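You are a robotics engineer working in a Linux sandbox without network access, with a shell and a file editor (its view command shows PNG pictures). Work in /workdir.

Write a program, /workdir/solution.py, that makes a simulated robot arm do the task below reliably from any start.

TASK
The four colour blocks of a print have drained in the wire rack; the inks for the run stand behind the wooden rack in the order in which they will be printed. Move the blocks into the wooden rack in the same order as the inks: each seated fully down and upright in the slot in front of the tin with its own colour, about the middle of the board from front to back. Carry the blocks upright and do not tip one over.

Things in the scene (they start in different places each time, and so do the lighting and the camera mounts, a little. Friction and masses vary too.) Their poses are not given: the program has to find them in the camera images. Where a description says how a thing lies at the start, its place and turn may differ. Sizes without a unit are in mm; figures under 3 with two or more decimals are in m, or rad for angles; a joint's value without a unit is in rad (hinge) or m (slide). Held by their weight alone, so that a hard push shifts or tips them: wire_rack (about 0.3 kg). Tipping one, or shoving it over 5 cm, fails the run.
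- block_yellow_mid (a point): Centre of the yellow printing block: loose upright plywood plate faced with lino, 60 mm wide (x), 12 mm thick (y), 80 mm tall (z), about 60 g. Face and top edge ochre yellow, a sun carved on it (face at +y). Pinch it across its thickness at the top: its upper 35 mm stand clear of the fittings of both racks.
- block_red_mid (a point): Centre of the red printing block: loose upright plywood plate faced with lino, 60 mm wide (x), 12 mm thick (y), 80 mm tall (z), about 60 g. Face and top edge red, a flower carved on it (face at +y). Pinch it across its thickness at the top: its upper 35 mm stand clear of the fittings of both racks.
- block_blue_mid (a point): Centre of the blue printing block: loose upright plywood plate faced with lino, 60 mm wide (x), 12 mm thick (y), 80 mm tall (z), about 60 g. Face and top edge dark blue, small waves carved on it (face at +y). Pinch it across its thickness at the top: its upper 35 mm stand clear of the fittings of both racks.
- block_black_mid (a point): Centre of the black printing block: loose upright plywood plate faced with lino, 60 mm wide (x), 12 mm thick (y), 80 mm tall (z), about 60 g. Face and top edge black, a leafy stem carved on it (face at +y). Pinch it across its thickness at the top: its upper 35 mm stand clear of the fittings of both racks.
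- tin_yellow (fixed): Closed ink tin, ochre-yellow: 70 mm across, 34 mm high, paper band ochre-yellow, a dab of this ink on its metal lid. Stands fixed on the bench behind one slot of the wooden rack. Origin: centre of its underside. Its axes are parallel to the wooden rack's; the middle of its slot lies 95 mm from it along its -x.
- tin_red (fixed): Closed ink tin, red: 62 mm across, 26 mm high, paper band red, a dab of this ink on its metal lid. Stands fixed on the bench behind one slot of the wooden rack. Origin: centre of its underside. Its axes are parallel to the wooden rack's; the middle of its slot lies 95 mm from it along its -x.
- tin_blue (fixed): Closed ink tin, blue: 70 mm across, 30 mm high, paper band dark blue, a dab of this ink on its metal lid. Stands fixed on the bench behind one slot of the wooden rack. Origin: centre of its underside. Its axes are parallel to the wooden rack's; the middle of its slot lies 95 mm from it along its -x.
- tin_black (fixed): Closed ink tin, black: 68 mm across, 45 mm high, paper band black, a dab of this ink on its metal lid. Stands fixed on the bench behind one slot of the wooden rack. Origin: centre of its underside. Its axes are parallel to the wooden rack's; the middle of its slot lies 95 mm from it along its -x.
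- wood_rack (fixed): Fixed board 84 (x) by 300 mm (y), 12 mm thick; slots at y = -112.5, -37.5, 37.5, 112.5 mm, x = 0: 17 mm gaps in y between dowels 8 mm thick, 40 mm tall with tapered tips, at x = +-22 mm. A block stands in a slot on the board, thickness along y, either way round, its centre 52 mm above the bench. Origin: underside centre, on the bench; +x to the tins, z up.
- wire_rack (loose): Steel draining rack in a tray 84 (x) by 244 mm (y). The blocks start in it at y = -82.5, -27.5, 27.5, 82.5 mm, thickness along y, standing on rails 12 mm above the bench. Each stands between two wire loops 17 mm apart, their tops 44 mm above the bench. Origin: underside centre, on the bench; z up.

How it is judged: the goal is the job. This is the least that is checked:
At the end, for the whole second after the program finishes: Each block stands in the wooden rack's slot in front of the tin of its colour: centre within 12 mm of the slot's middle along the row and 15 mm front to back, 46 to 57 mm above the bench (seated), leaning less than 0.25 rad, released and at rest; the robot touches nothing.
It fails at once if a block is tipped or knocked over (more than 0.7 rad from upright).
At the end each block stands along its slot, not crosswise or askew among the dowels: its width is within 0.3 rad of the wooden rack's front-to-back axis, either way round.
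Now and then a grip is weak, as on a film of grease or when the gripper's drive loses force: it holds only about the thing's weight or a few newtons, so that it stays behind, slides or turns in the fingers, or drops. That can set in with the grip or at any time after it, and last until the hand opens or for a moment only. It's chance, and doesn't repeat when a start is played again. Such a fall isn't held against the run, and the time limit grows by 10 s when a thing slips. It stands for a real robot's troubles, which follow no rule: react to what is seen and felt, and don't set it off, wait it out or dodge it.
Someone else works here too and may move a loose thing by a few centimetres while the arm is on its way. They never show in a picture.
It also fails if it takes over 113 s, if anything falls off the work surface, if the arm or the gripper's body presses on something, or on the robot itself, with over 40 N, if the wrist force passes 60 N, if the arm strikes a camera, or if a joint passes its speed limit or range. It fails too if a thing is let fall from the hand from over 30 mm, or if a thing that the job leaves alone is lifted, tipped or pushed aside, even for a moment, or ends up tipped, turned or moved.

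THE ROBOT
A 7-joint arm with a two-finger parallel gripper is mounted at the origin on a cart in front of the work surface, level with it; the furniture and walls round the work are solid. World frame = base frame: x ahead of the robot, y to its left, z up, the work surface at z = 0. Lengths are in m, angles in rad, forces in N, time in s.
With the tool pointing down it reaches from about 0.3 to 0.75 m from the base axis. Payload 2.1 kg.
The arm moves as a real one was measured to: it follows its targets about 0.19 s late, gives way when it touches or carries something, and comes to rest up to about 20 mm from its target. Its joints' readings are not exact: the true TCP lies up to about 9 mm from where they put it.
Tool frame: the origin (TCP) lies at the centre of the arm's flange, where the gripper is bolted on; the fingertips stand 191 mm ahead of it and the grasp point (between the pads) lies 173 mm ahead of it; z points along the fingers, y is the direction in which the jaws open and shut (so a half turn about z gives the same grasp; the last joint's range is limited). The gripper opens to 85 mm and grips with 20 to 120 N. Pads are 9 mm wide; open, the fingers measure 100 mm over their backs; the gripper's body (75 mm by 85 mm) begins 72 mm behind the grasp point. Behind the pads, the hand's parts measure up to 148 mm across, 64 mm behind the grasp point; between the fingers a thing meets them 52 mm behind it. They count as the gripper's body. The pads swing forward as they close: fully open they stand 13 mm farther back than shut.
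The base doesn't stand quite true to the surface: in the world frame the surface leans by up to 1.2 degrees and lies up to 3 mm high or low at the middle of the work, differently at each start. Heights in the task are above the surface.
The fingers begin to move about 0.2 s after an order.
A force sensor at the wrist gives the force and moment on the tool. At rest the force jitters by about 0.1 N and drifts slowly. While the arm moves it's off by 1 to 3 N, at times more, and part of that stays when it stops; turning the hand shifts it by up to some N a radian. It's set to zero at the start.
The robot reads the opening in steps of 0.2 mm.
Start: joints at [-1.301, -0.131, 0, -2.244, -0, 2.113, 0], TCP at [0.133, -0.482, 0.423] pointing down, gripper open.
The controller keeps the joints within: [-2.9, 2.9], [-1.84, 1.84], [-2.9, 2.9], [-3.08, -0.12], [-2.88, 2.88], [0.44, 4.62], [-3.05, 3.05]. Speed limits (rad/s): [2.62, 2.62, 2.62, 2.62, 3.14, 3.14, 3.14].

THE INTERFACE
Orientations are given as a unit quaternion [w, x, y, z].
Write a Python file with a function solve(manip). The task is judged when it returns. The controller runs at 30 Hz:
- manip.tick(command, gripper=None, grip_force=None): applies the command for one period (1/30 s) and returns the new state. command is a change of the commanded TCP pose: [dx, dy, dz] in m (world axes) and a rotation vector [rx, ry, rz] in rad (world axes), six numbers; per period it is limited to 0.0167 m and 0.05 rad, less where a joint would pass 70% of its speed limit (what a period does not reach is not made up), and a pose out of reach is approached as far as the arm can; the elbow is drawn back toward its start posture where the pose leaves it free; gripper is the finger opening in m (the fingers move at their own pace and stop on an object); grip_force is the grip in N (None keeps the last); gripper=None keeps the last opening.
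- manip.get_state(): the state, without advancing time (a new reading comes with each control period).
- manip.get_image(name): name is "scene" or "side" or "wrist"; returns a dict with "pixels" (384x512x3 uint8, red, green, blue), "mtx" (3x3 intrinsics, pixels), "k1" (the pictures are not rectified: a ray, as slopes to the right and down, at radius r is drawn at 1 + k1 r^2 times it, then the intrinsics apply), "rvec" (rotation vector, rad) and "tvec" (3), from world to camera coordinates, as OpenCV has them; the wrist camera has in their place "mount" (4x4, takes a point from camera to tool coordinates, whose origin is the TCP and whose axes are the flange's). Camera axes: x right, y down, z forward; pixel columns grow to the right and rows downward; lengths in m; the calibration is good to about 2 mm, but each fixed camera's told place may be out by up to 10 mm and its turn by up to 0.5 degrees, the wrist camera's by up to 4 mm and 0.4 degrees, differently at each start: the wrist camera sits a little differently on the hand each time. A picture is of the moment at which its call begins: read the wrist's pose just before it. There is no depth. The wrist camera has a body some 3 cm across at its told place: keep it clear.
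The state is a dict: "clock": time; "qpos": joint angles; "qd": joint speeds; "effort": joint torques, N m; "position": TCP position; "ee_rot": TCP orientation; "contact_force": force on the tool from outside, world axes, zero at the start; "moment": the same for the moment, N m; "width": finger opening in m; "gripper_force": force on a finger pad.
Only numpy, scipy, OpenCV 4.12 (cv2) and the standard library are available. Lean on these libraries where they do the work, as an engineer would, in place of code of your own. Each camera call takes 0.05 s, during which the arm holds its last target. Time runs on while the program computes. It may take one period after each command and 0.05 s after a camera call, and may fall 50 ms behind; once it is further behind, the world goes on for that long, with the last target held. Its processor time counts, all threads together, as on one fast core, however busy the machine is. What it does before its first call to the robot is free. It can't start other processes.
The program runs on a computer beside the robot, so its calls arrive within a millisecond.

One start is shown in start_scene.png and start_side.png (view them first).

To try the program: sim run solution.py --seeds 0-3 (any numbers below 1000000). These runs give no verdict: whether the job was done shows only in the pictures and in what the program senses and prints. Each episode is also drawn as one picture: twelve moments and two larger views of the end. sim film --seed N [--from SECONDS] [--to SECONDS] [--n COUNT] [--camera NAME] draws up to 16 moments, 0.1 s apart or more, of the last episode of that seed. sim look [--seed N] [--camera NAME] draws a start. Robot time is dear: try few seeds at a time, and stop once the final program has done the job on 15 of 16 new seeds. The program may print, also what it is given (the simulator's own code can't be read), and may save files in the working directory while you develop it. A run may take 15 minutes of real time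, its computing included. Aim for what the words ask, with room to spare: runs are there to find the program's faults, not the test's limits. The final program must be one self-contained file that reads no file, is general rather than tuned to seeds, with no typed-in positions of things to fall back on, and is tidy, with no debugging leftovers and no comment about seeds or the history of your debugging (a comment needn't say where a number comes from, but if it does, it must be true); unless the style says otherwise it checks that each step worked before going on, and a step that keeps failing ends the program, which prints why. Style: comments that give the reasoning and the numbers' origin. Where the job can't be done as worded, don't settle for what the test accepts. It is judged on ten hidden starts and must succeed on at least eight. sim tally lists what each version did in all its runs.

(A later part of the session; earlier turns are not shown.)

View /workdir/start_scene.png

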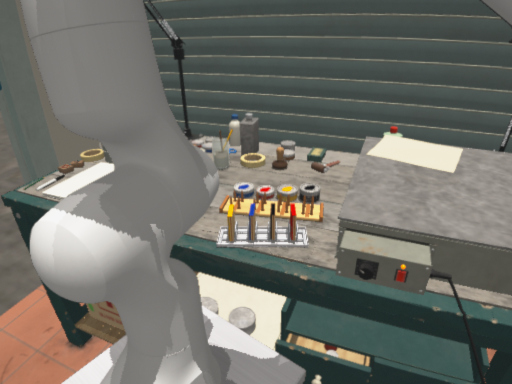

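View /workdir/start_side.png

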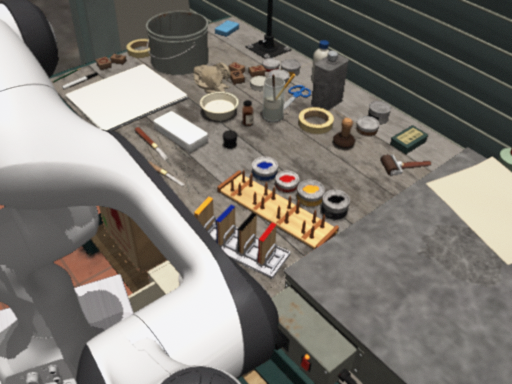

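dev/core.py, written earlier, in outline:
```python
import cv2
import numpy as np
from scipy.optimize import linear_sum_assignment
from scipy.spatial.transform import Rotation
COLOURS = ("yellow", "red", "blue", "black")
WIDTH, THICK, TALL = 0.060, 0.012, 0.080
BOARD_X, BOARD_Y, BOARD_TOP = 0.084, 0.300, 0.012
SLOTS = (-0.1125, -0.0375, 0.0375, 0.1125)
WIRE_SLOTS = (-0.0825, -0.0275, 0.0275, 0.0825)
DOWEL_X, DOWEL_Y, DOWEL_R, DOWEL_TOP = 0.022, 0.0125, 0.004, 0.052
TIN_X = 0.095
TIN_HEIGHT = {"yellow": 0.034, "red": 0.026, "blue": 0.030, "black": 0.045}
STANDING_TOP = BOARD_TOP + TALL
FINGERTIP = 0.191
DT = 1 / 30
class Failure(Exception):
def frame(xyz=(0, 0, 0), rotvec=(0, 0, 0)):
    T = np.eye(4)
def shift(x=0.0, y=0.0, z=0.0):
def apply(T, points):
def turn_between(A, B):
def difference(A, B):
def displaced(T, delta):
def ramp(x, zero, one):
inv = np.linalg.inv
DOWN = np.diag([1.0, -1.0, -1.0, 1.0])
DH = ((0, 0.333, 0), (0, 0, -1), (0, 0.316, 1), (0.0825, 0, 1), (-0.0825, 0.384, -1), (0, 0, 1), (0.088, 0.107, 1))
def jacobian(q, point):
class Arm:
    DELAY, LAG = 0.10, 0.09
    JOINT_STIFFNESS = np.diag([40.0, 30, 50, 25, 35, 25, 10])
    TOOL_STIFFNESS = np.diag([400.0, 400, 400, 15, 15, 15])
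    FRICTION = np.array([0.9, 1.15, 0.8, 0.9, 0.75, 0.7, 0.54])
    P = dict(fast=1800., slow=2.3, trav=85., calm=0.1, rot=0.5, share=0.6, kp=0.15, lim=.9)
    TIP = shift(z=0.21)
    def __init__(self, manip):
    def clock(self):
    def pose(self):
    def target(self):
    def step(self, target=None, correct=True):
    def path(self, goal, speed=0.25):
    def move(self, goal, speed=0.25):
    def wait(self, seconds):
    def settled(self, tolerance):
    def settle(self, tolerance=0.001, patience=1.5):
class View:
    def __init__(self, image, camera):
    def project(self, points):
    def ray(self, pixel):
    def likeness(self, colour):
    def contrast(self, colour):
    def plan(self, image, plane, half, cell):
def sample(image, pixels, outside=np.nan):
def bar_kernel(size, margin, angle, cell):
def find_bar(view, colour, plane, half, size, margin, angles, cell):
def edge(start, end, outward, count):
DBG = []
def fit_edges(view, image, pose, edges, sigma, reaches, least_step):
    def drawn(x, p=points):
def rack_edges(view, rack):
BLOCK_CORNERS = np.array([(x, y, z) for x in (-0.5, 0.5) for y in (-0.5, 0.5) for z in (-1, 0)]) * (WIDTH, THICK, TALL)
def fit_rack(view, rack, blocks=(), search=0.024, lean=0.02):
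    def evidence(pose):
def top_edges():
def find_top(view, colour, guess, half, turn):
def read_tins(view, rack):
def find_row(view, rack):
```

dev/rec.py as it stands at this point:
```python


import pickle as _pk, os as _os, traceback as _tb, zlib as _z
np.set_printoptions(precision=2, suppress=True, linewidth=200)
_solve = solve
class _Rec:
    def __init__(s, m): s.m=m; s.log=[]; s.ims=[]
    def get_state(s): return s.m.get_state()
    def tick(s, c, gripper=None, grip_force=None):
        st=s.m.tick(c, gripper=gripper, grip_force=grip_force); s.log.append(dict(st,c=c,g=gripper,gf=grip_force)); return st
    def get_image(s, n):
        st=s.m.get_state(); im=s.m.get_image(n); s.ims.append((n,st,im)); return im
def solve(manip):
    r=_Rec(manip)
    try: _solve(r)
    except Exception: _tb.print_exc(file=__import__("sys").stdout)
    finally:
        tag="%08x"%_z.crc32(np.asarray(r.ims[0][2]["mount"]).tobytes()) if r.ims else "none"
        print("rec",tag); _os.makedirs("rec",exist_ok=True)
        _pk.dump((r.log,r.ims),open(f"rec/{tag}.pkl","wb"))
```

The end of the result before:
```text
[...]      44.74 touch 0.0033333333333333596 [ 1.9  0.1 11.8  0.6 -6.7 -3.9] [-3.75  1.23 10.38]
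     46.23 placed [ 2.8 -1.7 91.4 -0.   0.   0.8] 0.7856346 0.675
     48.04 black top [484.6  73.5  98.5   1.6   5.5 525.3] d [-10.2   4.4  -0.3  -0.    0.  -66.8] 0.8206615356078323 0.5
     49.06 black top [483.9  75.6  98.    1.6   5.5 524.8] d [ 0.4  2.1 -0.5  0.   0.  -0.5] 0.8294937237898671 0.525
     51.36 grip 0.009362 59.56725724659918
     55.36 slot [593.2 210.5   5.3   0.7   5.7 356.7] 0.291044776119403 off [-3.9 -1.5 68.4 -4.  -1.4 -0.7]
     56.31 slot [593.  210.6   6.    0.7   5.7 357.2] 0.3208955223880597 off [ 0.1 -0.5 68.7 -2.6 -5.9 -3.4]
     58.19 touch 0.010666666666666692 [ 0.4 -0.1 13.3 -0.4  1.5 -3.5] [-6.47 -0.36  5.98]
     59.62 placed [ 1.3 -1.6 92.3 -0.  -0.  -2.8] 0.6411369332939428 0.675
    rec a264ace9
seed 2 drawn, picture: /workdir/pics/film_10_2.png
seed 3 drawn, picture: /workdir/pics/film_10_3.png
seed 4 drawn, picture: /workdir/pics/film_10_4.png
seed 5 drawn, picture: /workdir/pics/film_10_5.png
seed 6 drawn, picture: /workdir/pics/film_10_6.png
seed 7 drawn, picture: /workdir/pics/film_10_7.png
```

```bash
cd /workdir; python3 - <<'E'
import pickle,numpy as np,cv2
log,ims=pickle.load(open("rec/a264ace9.pkl","rb"))
for a,b in((22.9,24.3),(37.0,37.7),(44.3,45.1)):
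  print([(round(l["clock"],2),round(l["gripper_force"],1),round(l["width"]*1e3,1),round(l["contact_force"][2],1)) for l in log if a<l["clock"]<b].__repr__().replace("np.float64",""))
o=[]
for tag,ts in (("53560522",(3.2,28.3,53.7)),("321585c3",(4.6,36.0,55.1)),("a264ace9",(24.1,41.7,50.5)),("555d2091",(4.4,56.1,61.4))):
    log,ims=pickle.load(open(f"rec/{tag}.pkl","rb"))
    o.append(np.hstack([min(ims,key=lambda i:abs(i[1]["clock"]-t))[2]["pixels"][...,::-1] for t in ts]))
cv2.imwrite("dev/m.png",np.vstack(o))
E
```

View /workdir/dev/m.png

```text
[(22.91, 0.0, 36.4, (0.0)), (22.94, 0.0, 31.6, (0.0)), (22.98, 0.0, 26.6, (-0.1)), (23.01, 0.0, 21.6, (-0.1)), (23.04, 0.0, 16.6, (-0.0)), (23.07, 6.8, 11.6, (0.9)), (23.11, 59.0, 9.5, (-0.4)), (23.14, 58.9, 9.5, (-0.4)), (23.18, 58.9, 9.5, (-0.5)), (23.21, 58.9, 9.5, (-0.5)), (23.24, 59.0, 9.5, (0.4)), (23.27, 59.0, 9.5, (0.4)), (23.31, 58.9, 9.5, (-0.4)), (23.34, 19.2, 11.2, (-0.9)), (23.38, 6.1, 11.8, (-0.7)), (23.41, 4.1, 11.8, (-0.1)), (23.44, 2.8, 11.9, (-0.2)), (23.48, 2.8, 11.9, (-0.2)), (23.56, 2.8, 11.9, (-0.1)), (23.59, 2.7, 11.9, (-0.2)), (23.62, 2.7, 11.9, (-0.3)), (23.66, 2.7, 11.9, (-0.3)), (23.69, 2.7, 11.9, (-0.6)), (23.73, 2.7, 11.9, (-0.4)), (23.76, 2.7, 11.9, (-0.8)), (23.79, 2.6, 11.9, (-1.2)), (23.88, 2.4, 11.9, (-0.8)), (23.91, 2.2, 11.9, (-1.2)), (23.94, 2.1, 11.9, (-1.4)), (23.98, 1.9, 11.9, (-1.0)), (24.01, 1.7, 11.9, (-1.2)), (24.04, 2.2, 11.8, (-1.5)), (24.07, 2.5, 11.6, (-1.7)), (24.11, 0.0, 6.9, (-0.5)), (24.19, 0.0, 0.0, (0.4)), (24.23, 0.0, 0.0, (1.2)), (24.26, 0.0, 0.0, (1.3)), (24.29, 0.0, 0.0, (1.4))]
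[(37.02, 0.0, 31.6, (-0.1)), (37.06, 0.0, 26.6, (-0.2)), (37.09, 0.0, 21.6, (0.0)), (37.12, 0.0, 16.6, (0.2)), (37.16, 5.6, 11.6, (1.4)), (37.19, 59.1, 9.5, (1.0)), (37.23, 58.9, 9.5, (-0.5)), (37.26, 58.9, 9.5, (-0.3)), (37.29, 58.9, 9.5, (-0.6)), (37.33, 58.9, 9.5, (-0.4)), (37.36, 59.4, 9.5, (-0.3)), (37.39, 59.4, 9.5, (-0.4)), (37.42, 21.0, 11.2, (-0.5)), (37.46, 20.7, 11.2, (-0.3)), (37.49, 17.3, 11.3, (-0.6)), (37.52, 17.3, 11.3, (-0.3)), (37.56, 16.8, 11.3, (-0.5)), (37.64, 16.8, 11.3, (-0.6)), (37.67, 16.8, 11.3, (-0.4))]
[(44.38, 16.8, 11.3, (1.6)), (44.41, 16.8, 11.3, (1.6)), (44.44, 16.7, 11.3, (1.4)), (44.48, 16.7, 11.3, (1.5)), (44.51, 16.7, 11.3, (1.9)), (44.54, 16.8, 11.3, (1.8)), (44.58, 16.8, 11.3, (1.9)), (44.61, 16.8, 11.3, (2.1)), (44.64, 16.8, 11.3, (1.9)), (44.67, 16.8, 11.3, (1.8)), (44.71, 59.4, 9.7, (1.3)), (44.74, 60.9, 9.7, (10.4)), (44.83, 60.3, 9.7, (7.4)), (44.86, 60.3, 9.7, (7.4)), (44.89, 60.1, 9.7, (4.6)), (44.92, 59.7, 9.7, (1.6)), (44.96, 59.7, 9.7, (1.4)), (44.99, 59.7, 9.7, (1.5)), (45.02, 0.0, 13.1, (-0.2)), (45.06, 0.0, 18.1, (0.2)), (45.09, 0.0, 23.1, (0.0))]
```

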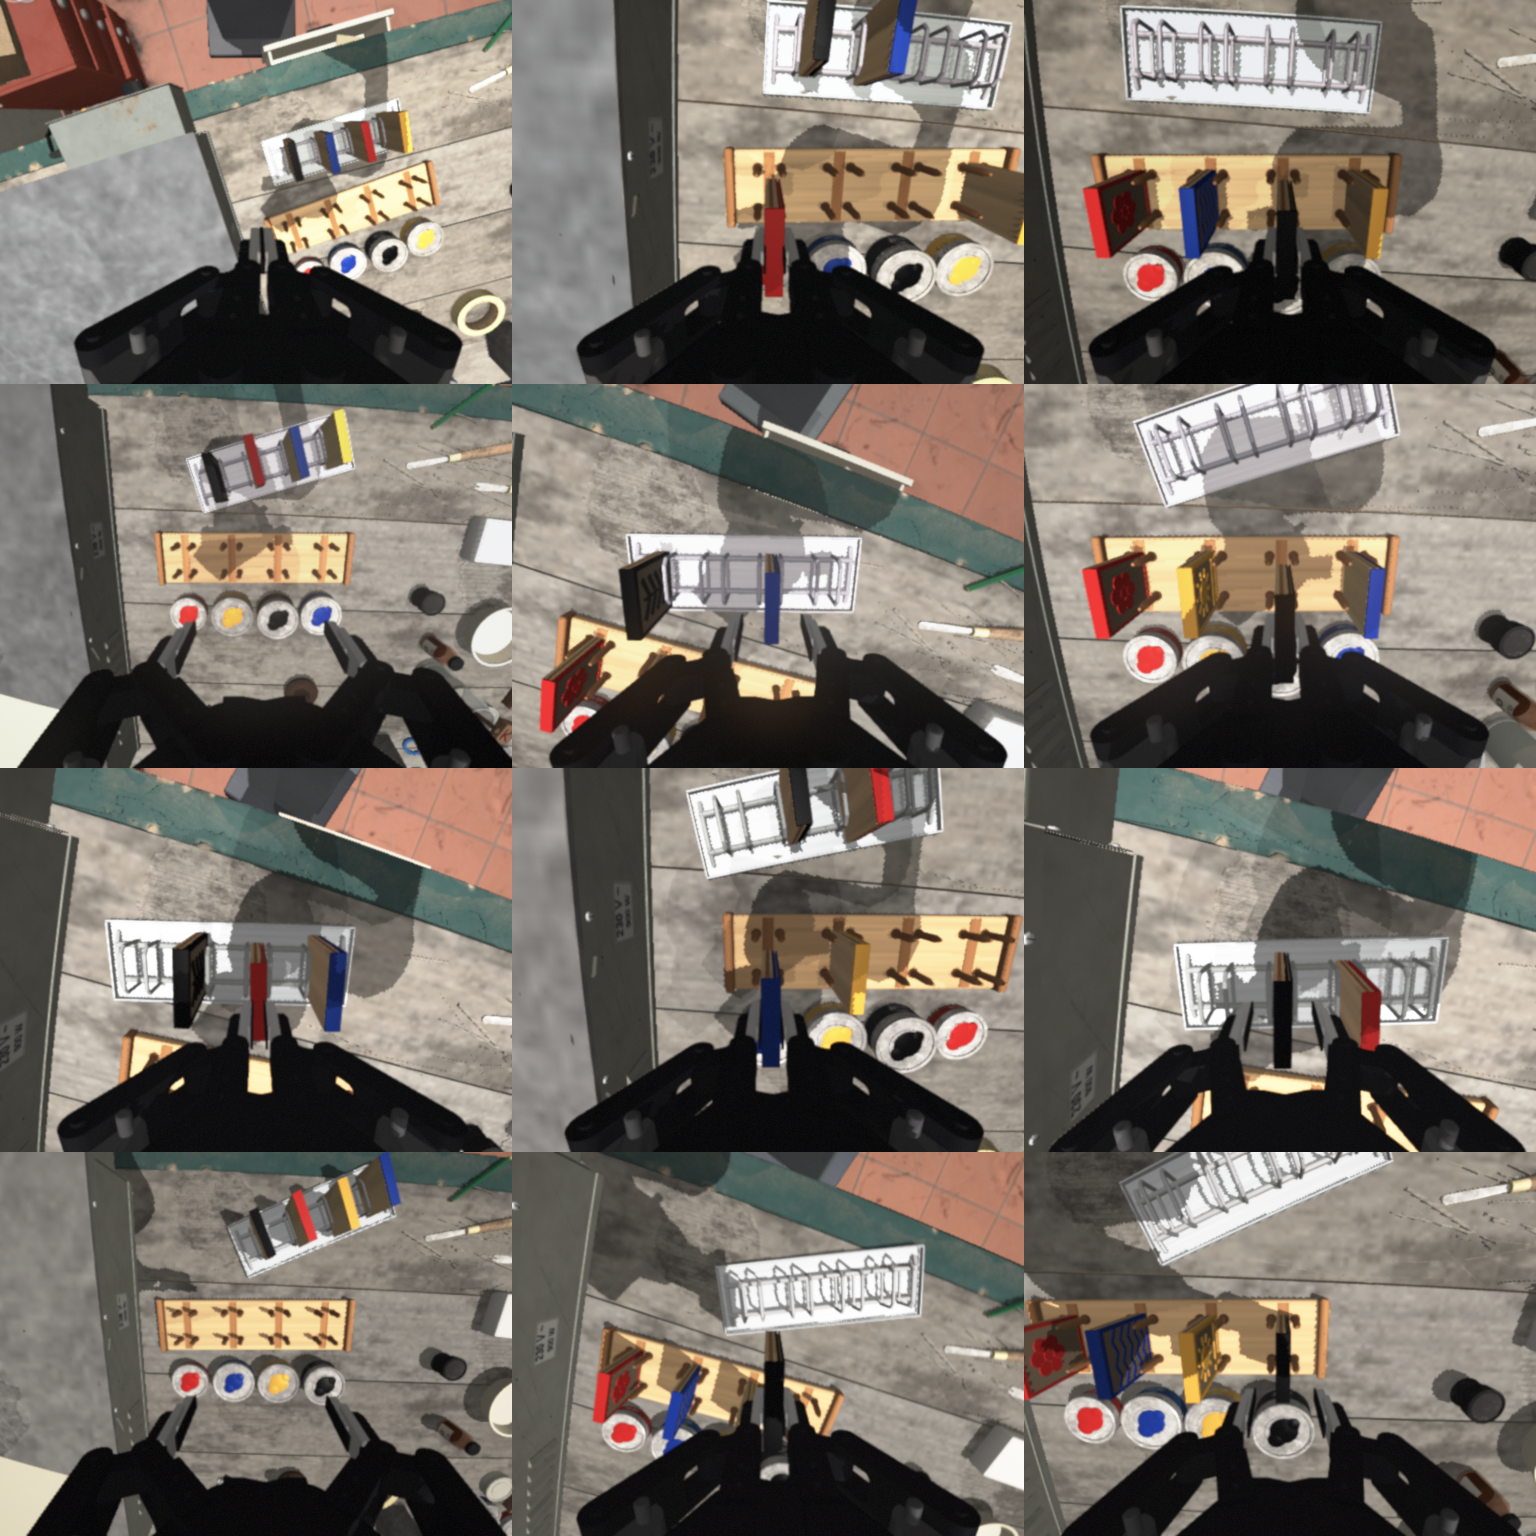

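```bash
cd /workdir; cat > dev/stats.py <<'E'
import sys,pickle,glob;sys.path.insert(0,"dev")
from core import *
np.set_printoptions(precision=2,suppress=True,linewidth=220)
def pose(s):
    T=np.eye(4);T[:3,:3]=Rotation.from_quat(s["ee_rot"],scalar_first=True).as_matrix();T[:3,3]=s["position"];return T
for f in sorted(glob.glob("rec/*.pkl")):
    log,ims=pickle.load(open(f,"rb"));V=[View(im,pose(s)@im["mount"]) for n,s,im in ims]
    b,sc=find_bar(V[0],"wood",shift(.55,0,BOARD_TOP),(.25,.45),(BOARD_X,BOARD_Y),.015,np.arange(-1.2,1.21,.05),.005)
    r,_=fit_rack(V[0],b@shift(z=-BOARD_TOP));v=V[1];r,_=fit_rack(v,r)
    def ch(v,P):
        L=sample(v.log,v.project(P)[None])[0];L=L[np.isfinite(L[:,0])];return np.r_[np.percentile(L[:,0]-L[:,1],[10,90]),np.percentile(L[:,0]-L[:,2],[10,90]),np.percentile(np.exp(L[:,1])-6,[10,90])]
    print(f,v.mtx[0,0])
    wb=[]
    for u in V[::12]:
        L=u.log[::4,::4].reshape(-1,3);L=L[(L.min(1)>np.log(60))&(L.max(1)<np.log(240))&(np.ptp(L,axis=1)<.4)];wb.append(np.median(L[:,:1]-L[:,1:],0))
    print("  wb",np.array(wb).T.ravel())
    print("  board",ch(v,apply(r,[(x,y+d,.012) for x in(-.03,-.01,0,.01) for y in (-.075,0,.075) for d in (-.01,0,.01)])),"strip",ch(v,apply(r,[(x,y,.012) for x in(-.03,-.01,0,.01) for y in SLOTS])))
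    print("  dowel",ch(v,apply(r,[(x,y+d,.03) for x in(-.022,.022) for y in SLOTS for d in(-.0125,.0125)])),"bench",ch(v,apply(r,[(-.055,y,0) for y in np.linspace(-.15,.15,30)])))
    G=[u for u,(n,s,im) in zip(V,ims) if .008<s["width"]<.013]
    cols={}
    for u,(n,s,im) in zip(V,ims):
        if .008<s["width"]<.013 and s["gripper_force"]>2:
            c=sample(u.rgb.astype(np.float32),u.project(apply(pose(s),[(-.02,0,.164)]))[None])[0,0];k=int(s["clock"]//1);cols[k]=c.astype(int).tolist()
    print("  tops",list(cols.values())[::3])
E
python3 dev/stats.py
```

```text
rec/321585c3.pkl 268.1258074947062
  wb [0.02 0.05 0.04 0.04 0.05 0.04 0.05 0.05 0.11 0.1  0.1  0.11 0.1  0.11]
  board [  0.07   0.22   0.34   0.5  121.54 227.25] strip [  0.3    0.35   0.67   0.72  91.97 174.77]
  dowel [ 0.26  0.31  0.54  0.61 60.95 71.78] bench [  0.04   0.06   0.11   0.12 101.92 163.19]
  tops [[178, 130, 63], [172, 124, 57], [167, 120, 53], [139, 49, 48], [138, 41, 36], [43, 49, 97], [39, 44, 91], [40, 39, 40], [38, 31, 27]]
rec/53560522.pkl 268.1258074947062
  wb [0.01 0.06 0.03 0.03 0.05 0.06 0.05 0.15 0.12 0.12 0.14 0.15]
  board [  0.09   0.2    0.41   0.52 132.49 217.61] strip [  0.36   0.38   0.78   0.8   75.77 130.81]
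  dowel [ 0.31  0.34  0.67  0.74 36.86 55.07] bench [  0.05   0.06   0.13   0.15  91.02 157.31]
  tops [[223, 164, 73], [157, 113, 48], [164, 119, 51], [143, 38, 36], [39, 57, 119], [29, 44, 95], [25, 25, 25], [13, 13, 13]]
rec/555d2091.pkl 268.1258074947062
  wb [0.03 0.04 0.04 0.03 0.04 0.04 0.05 0.09 0.11 0.11 0.09 0.11 0.11 0.11]
  board [  0.1    0.15   0.4    0.47 206.96 226.47] strip [  0.35   0.36   0.75   0.77  97.17 151.51]
  dowel [ 0.31  0.34  0.67  0.73 44.85 68.19] bench [  0.04   0.05   0.1    0.12 104.69 141.04]
  tops [[158, 113, 47], [230, 174, 75], [220, 163, 70], [123, 28, 26], [219, 53, 51], [22, 35, 84], [44, 70, 165], [43, 69, 162], [21, 20, 21], [25, 25, 26]]
rec/8c3d0670.pkl 268.1258074947062
  wb [0.03 0.03 0.04 0.04 0.04 0.03 0.08 0.1  0.11 0.11 0.12 0.1 ]
  board [  0.08   0.19   0.34   0.48  91.3  231.91] strip [  0.3    0.34   0.66   0.74  56.14 135.68]
  dowel [ 0.29  0.31  0.64  0.67 56.2  66.94] bench [  0.03   0.05   0.1    0.13  61.9  151.21]
  tops [[153, 112, 48], [132, 96, 41], [138, 37, 35], [91, 21, 20], [97, 23, 21], [14, 25, 61], [15, 28, 67], [8, 8, 8], [10, 9, 8]]
rec/93838152.pkl 268.1258074947062
  wb [0.05 0.07 0.06 0.07 0.06 0.06 0.06 0.14 0.16 0.15 0.16 0.15 0.15 0.14]
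  board [  0.12   0.23   0.46   0.55 118.76 219.33] strip [  0.34   0.41   0.65   0.79  73.92 126.85]
  dowel [ 0.32  0.36  0.62  0.69 63.16 79.26] bench [  0.08   0.1    0.17   0.21  83.06 141.68]
  tops [[188, 135, 64], [155, 109, 48], [158, 111, 49], [166, 57, 54], [140, 45, 39], [140, 44, 37], [47, 47, 91], [51, 49, 92], [40, 38, 34], [51, 38, 28], [53, 38, 27]]
rec/a264ace9.pkl 268.1258074947062
  wb [0.03 0.05 0.04 0.05 0.04 0.04 0.05 0.08 0.11 0.1  0.12 0.11 0.1  0.12]
  board [  0.12   0.23   0.44   0.54  84.76 217.16] strip [  0.37   0.38   0.75   0.77  79.25 126.36]
  dowel [ 0.32  0.35  0.67  0.72 38.98 50.37] bench [  0.04   0.05   0.09   0.11  49.93 138.45]
  tops [[143, 103, 43], [108, 77, 30], [110, 79, 31], [14, 26, 64], [16, 26, 64], [12, 23, 61], [5, 4, 6], [4, 4, 6]]
rec/df7dccad.pkl 268.1258074947062
  wb [0.02 0.03 0.02 0.03 0.03 0.03 0.03 0.07 0.1  0.09 0.1  0.1  0.1  0.08]
  board [  0.09   0.21   0.4    0.51 146.2  199.49] strip [  0.32   0.34   0.73   0.74 140.72 154.32]
  dowel [ 0.28  0.31  0.65  0.7  48.94 57.4 ] bench [  0.02   0.03   0.08   0.09  73.65 136.27]
  tops [[205, 149, 62], [158, 114, 45], [161, 117, 47], [142, 30, 28], [131, 28, 27], [23, 40, 107], [20, 38, 97], [19, 37, 97], [6, 6, 8], [11, 10, 10]]
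```

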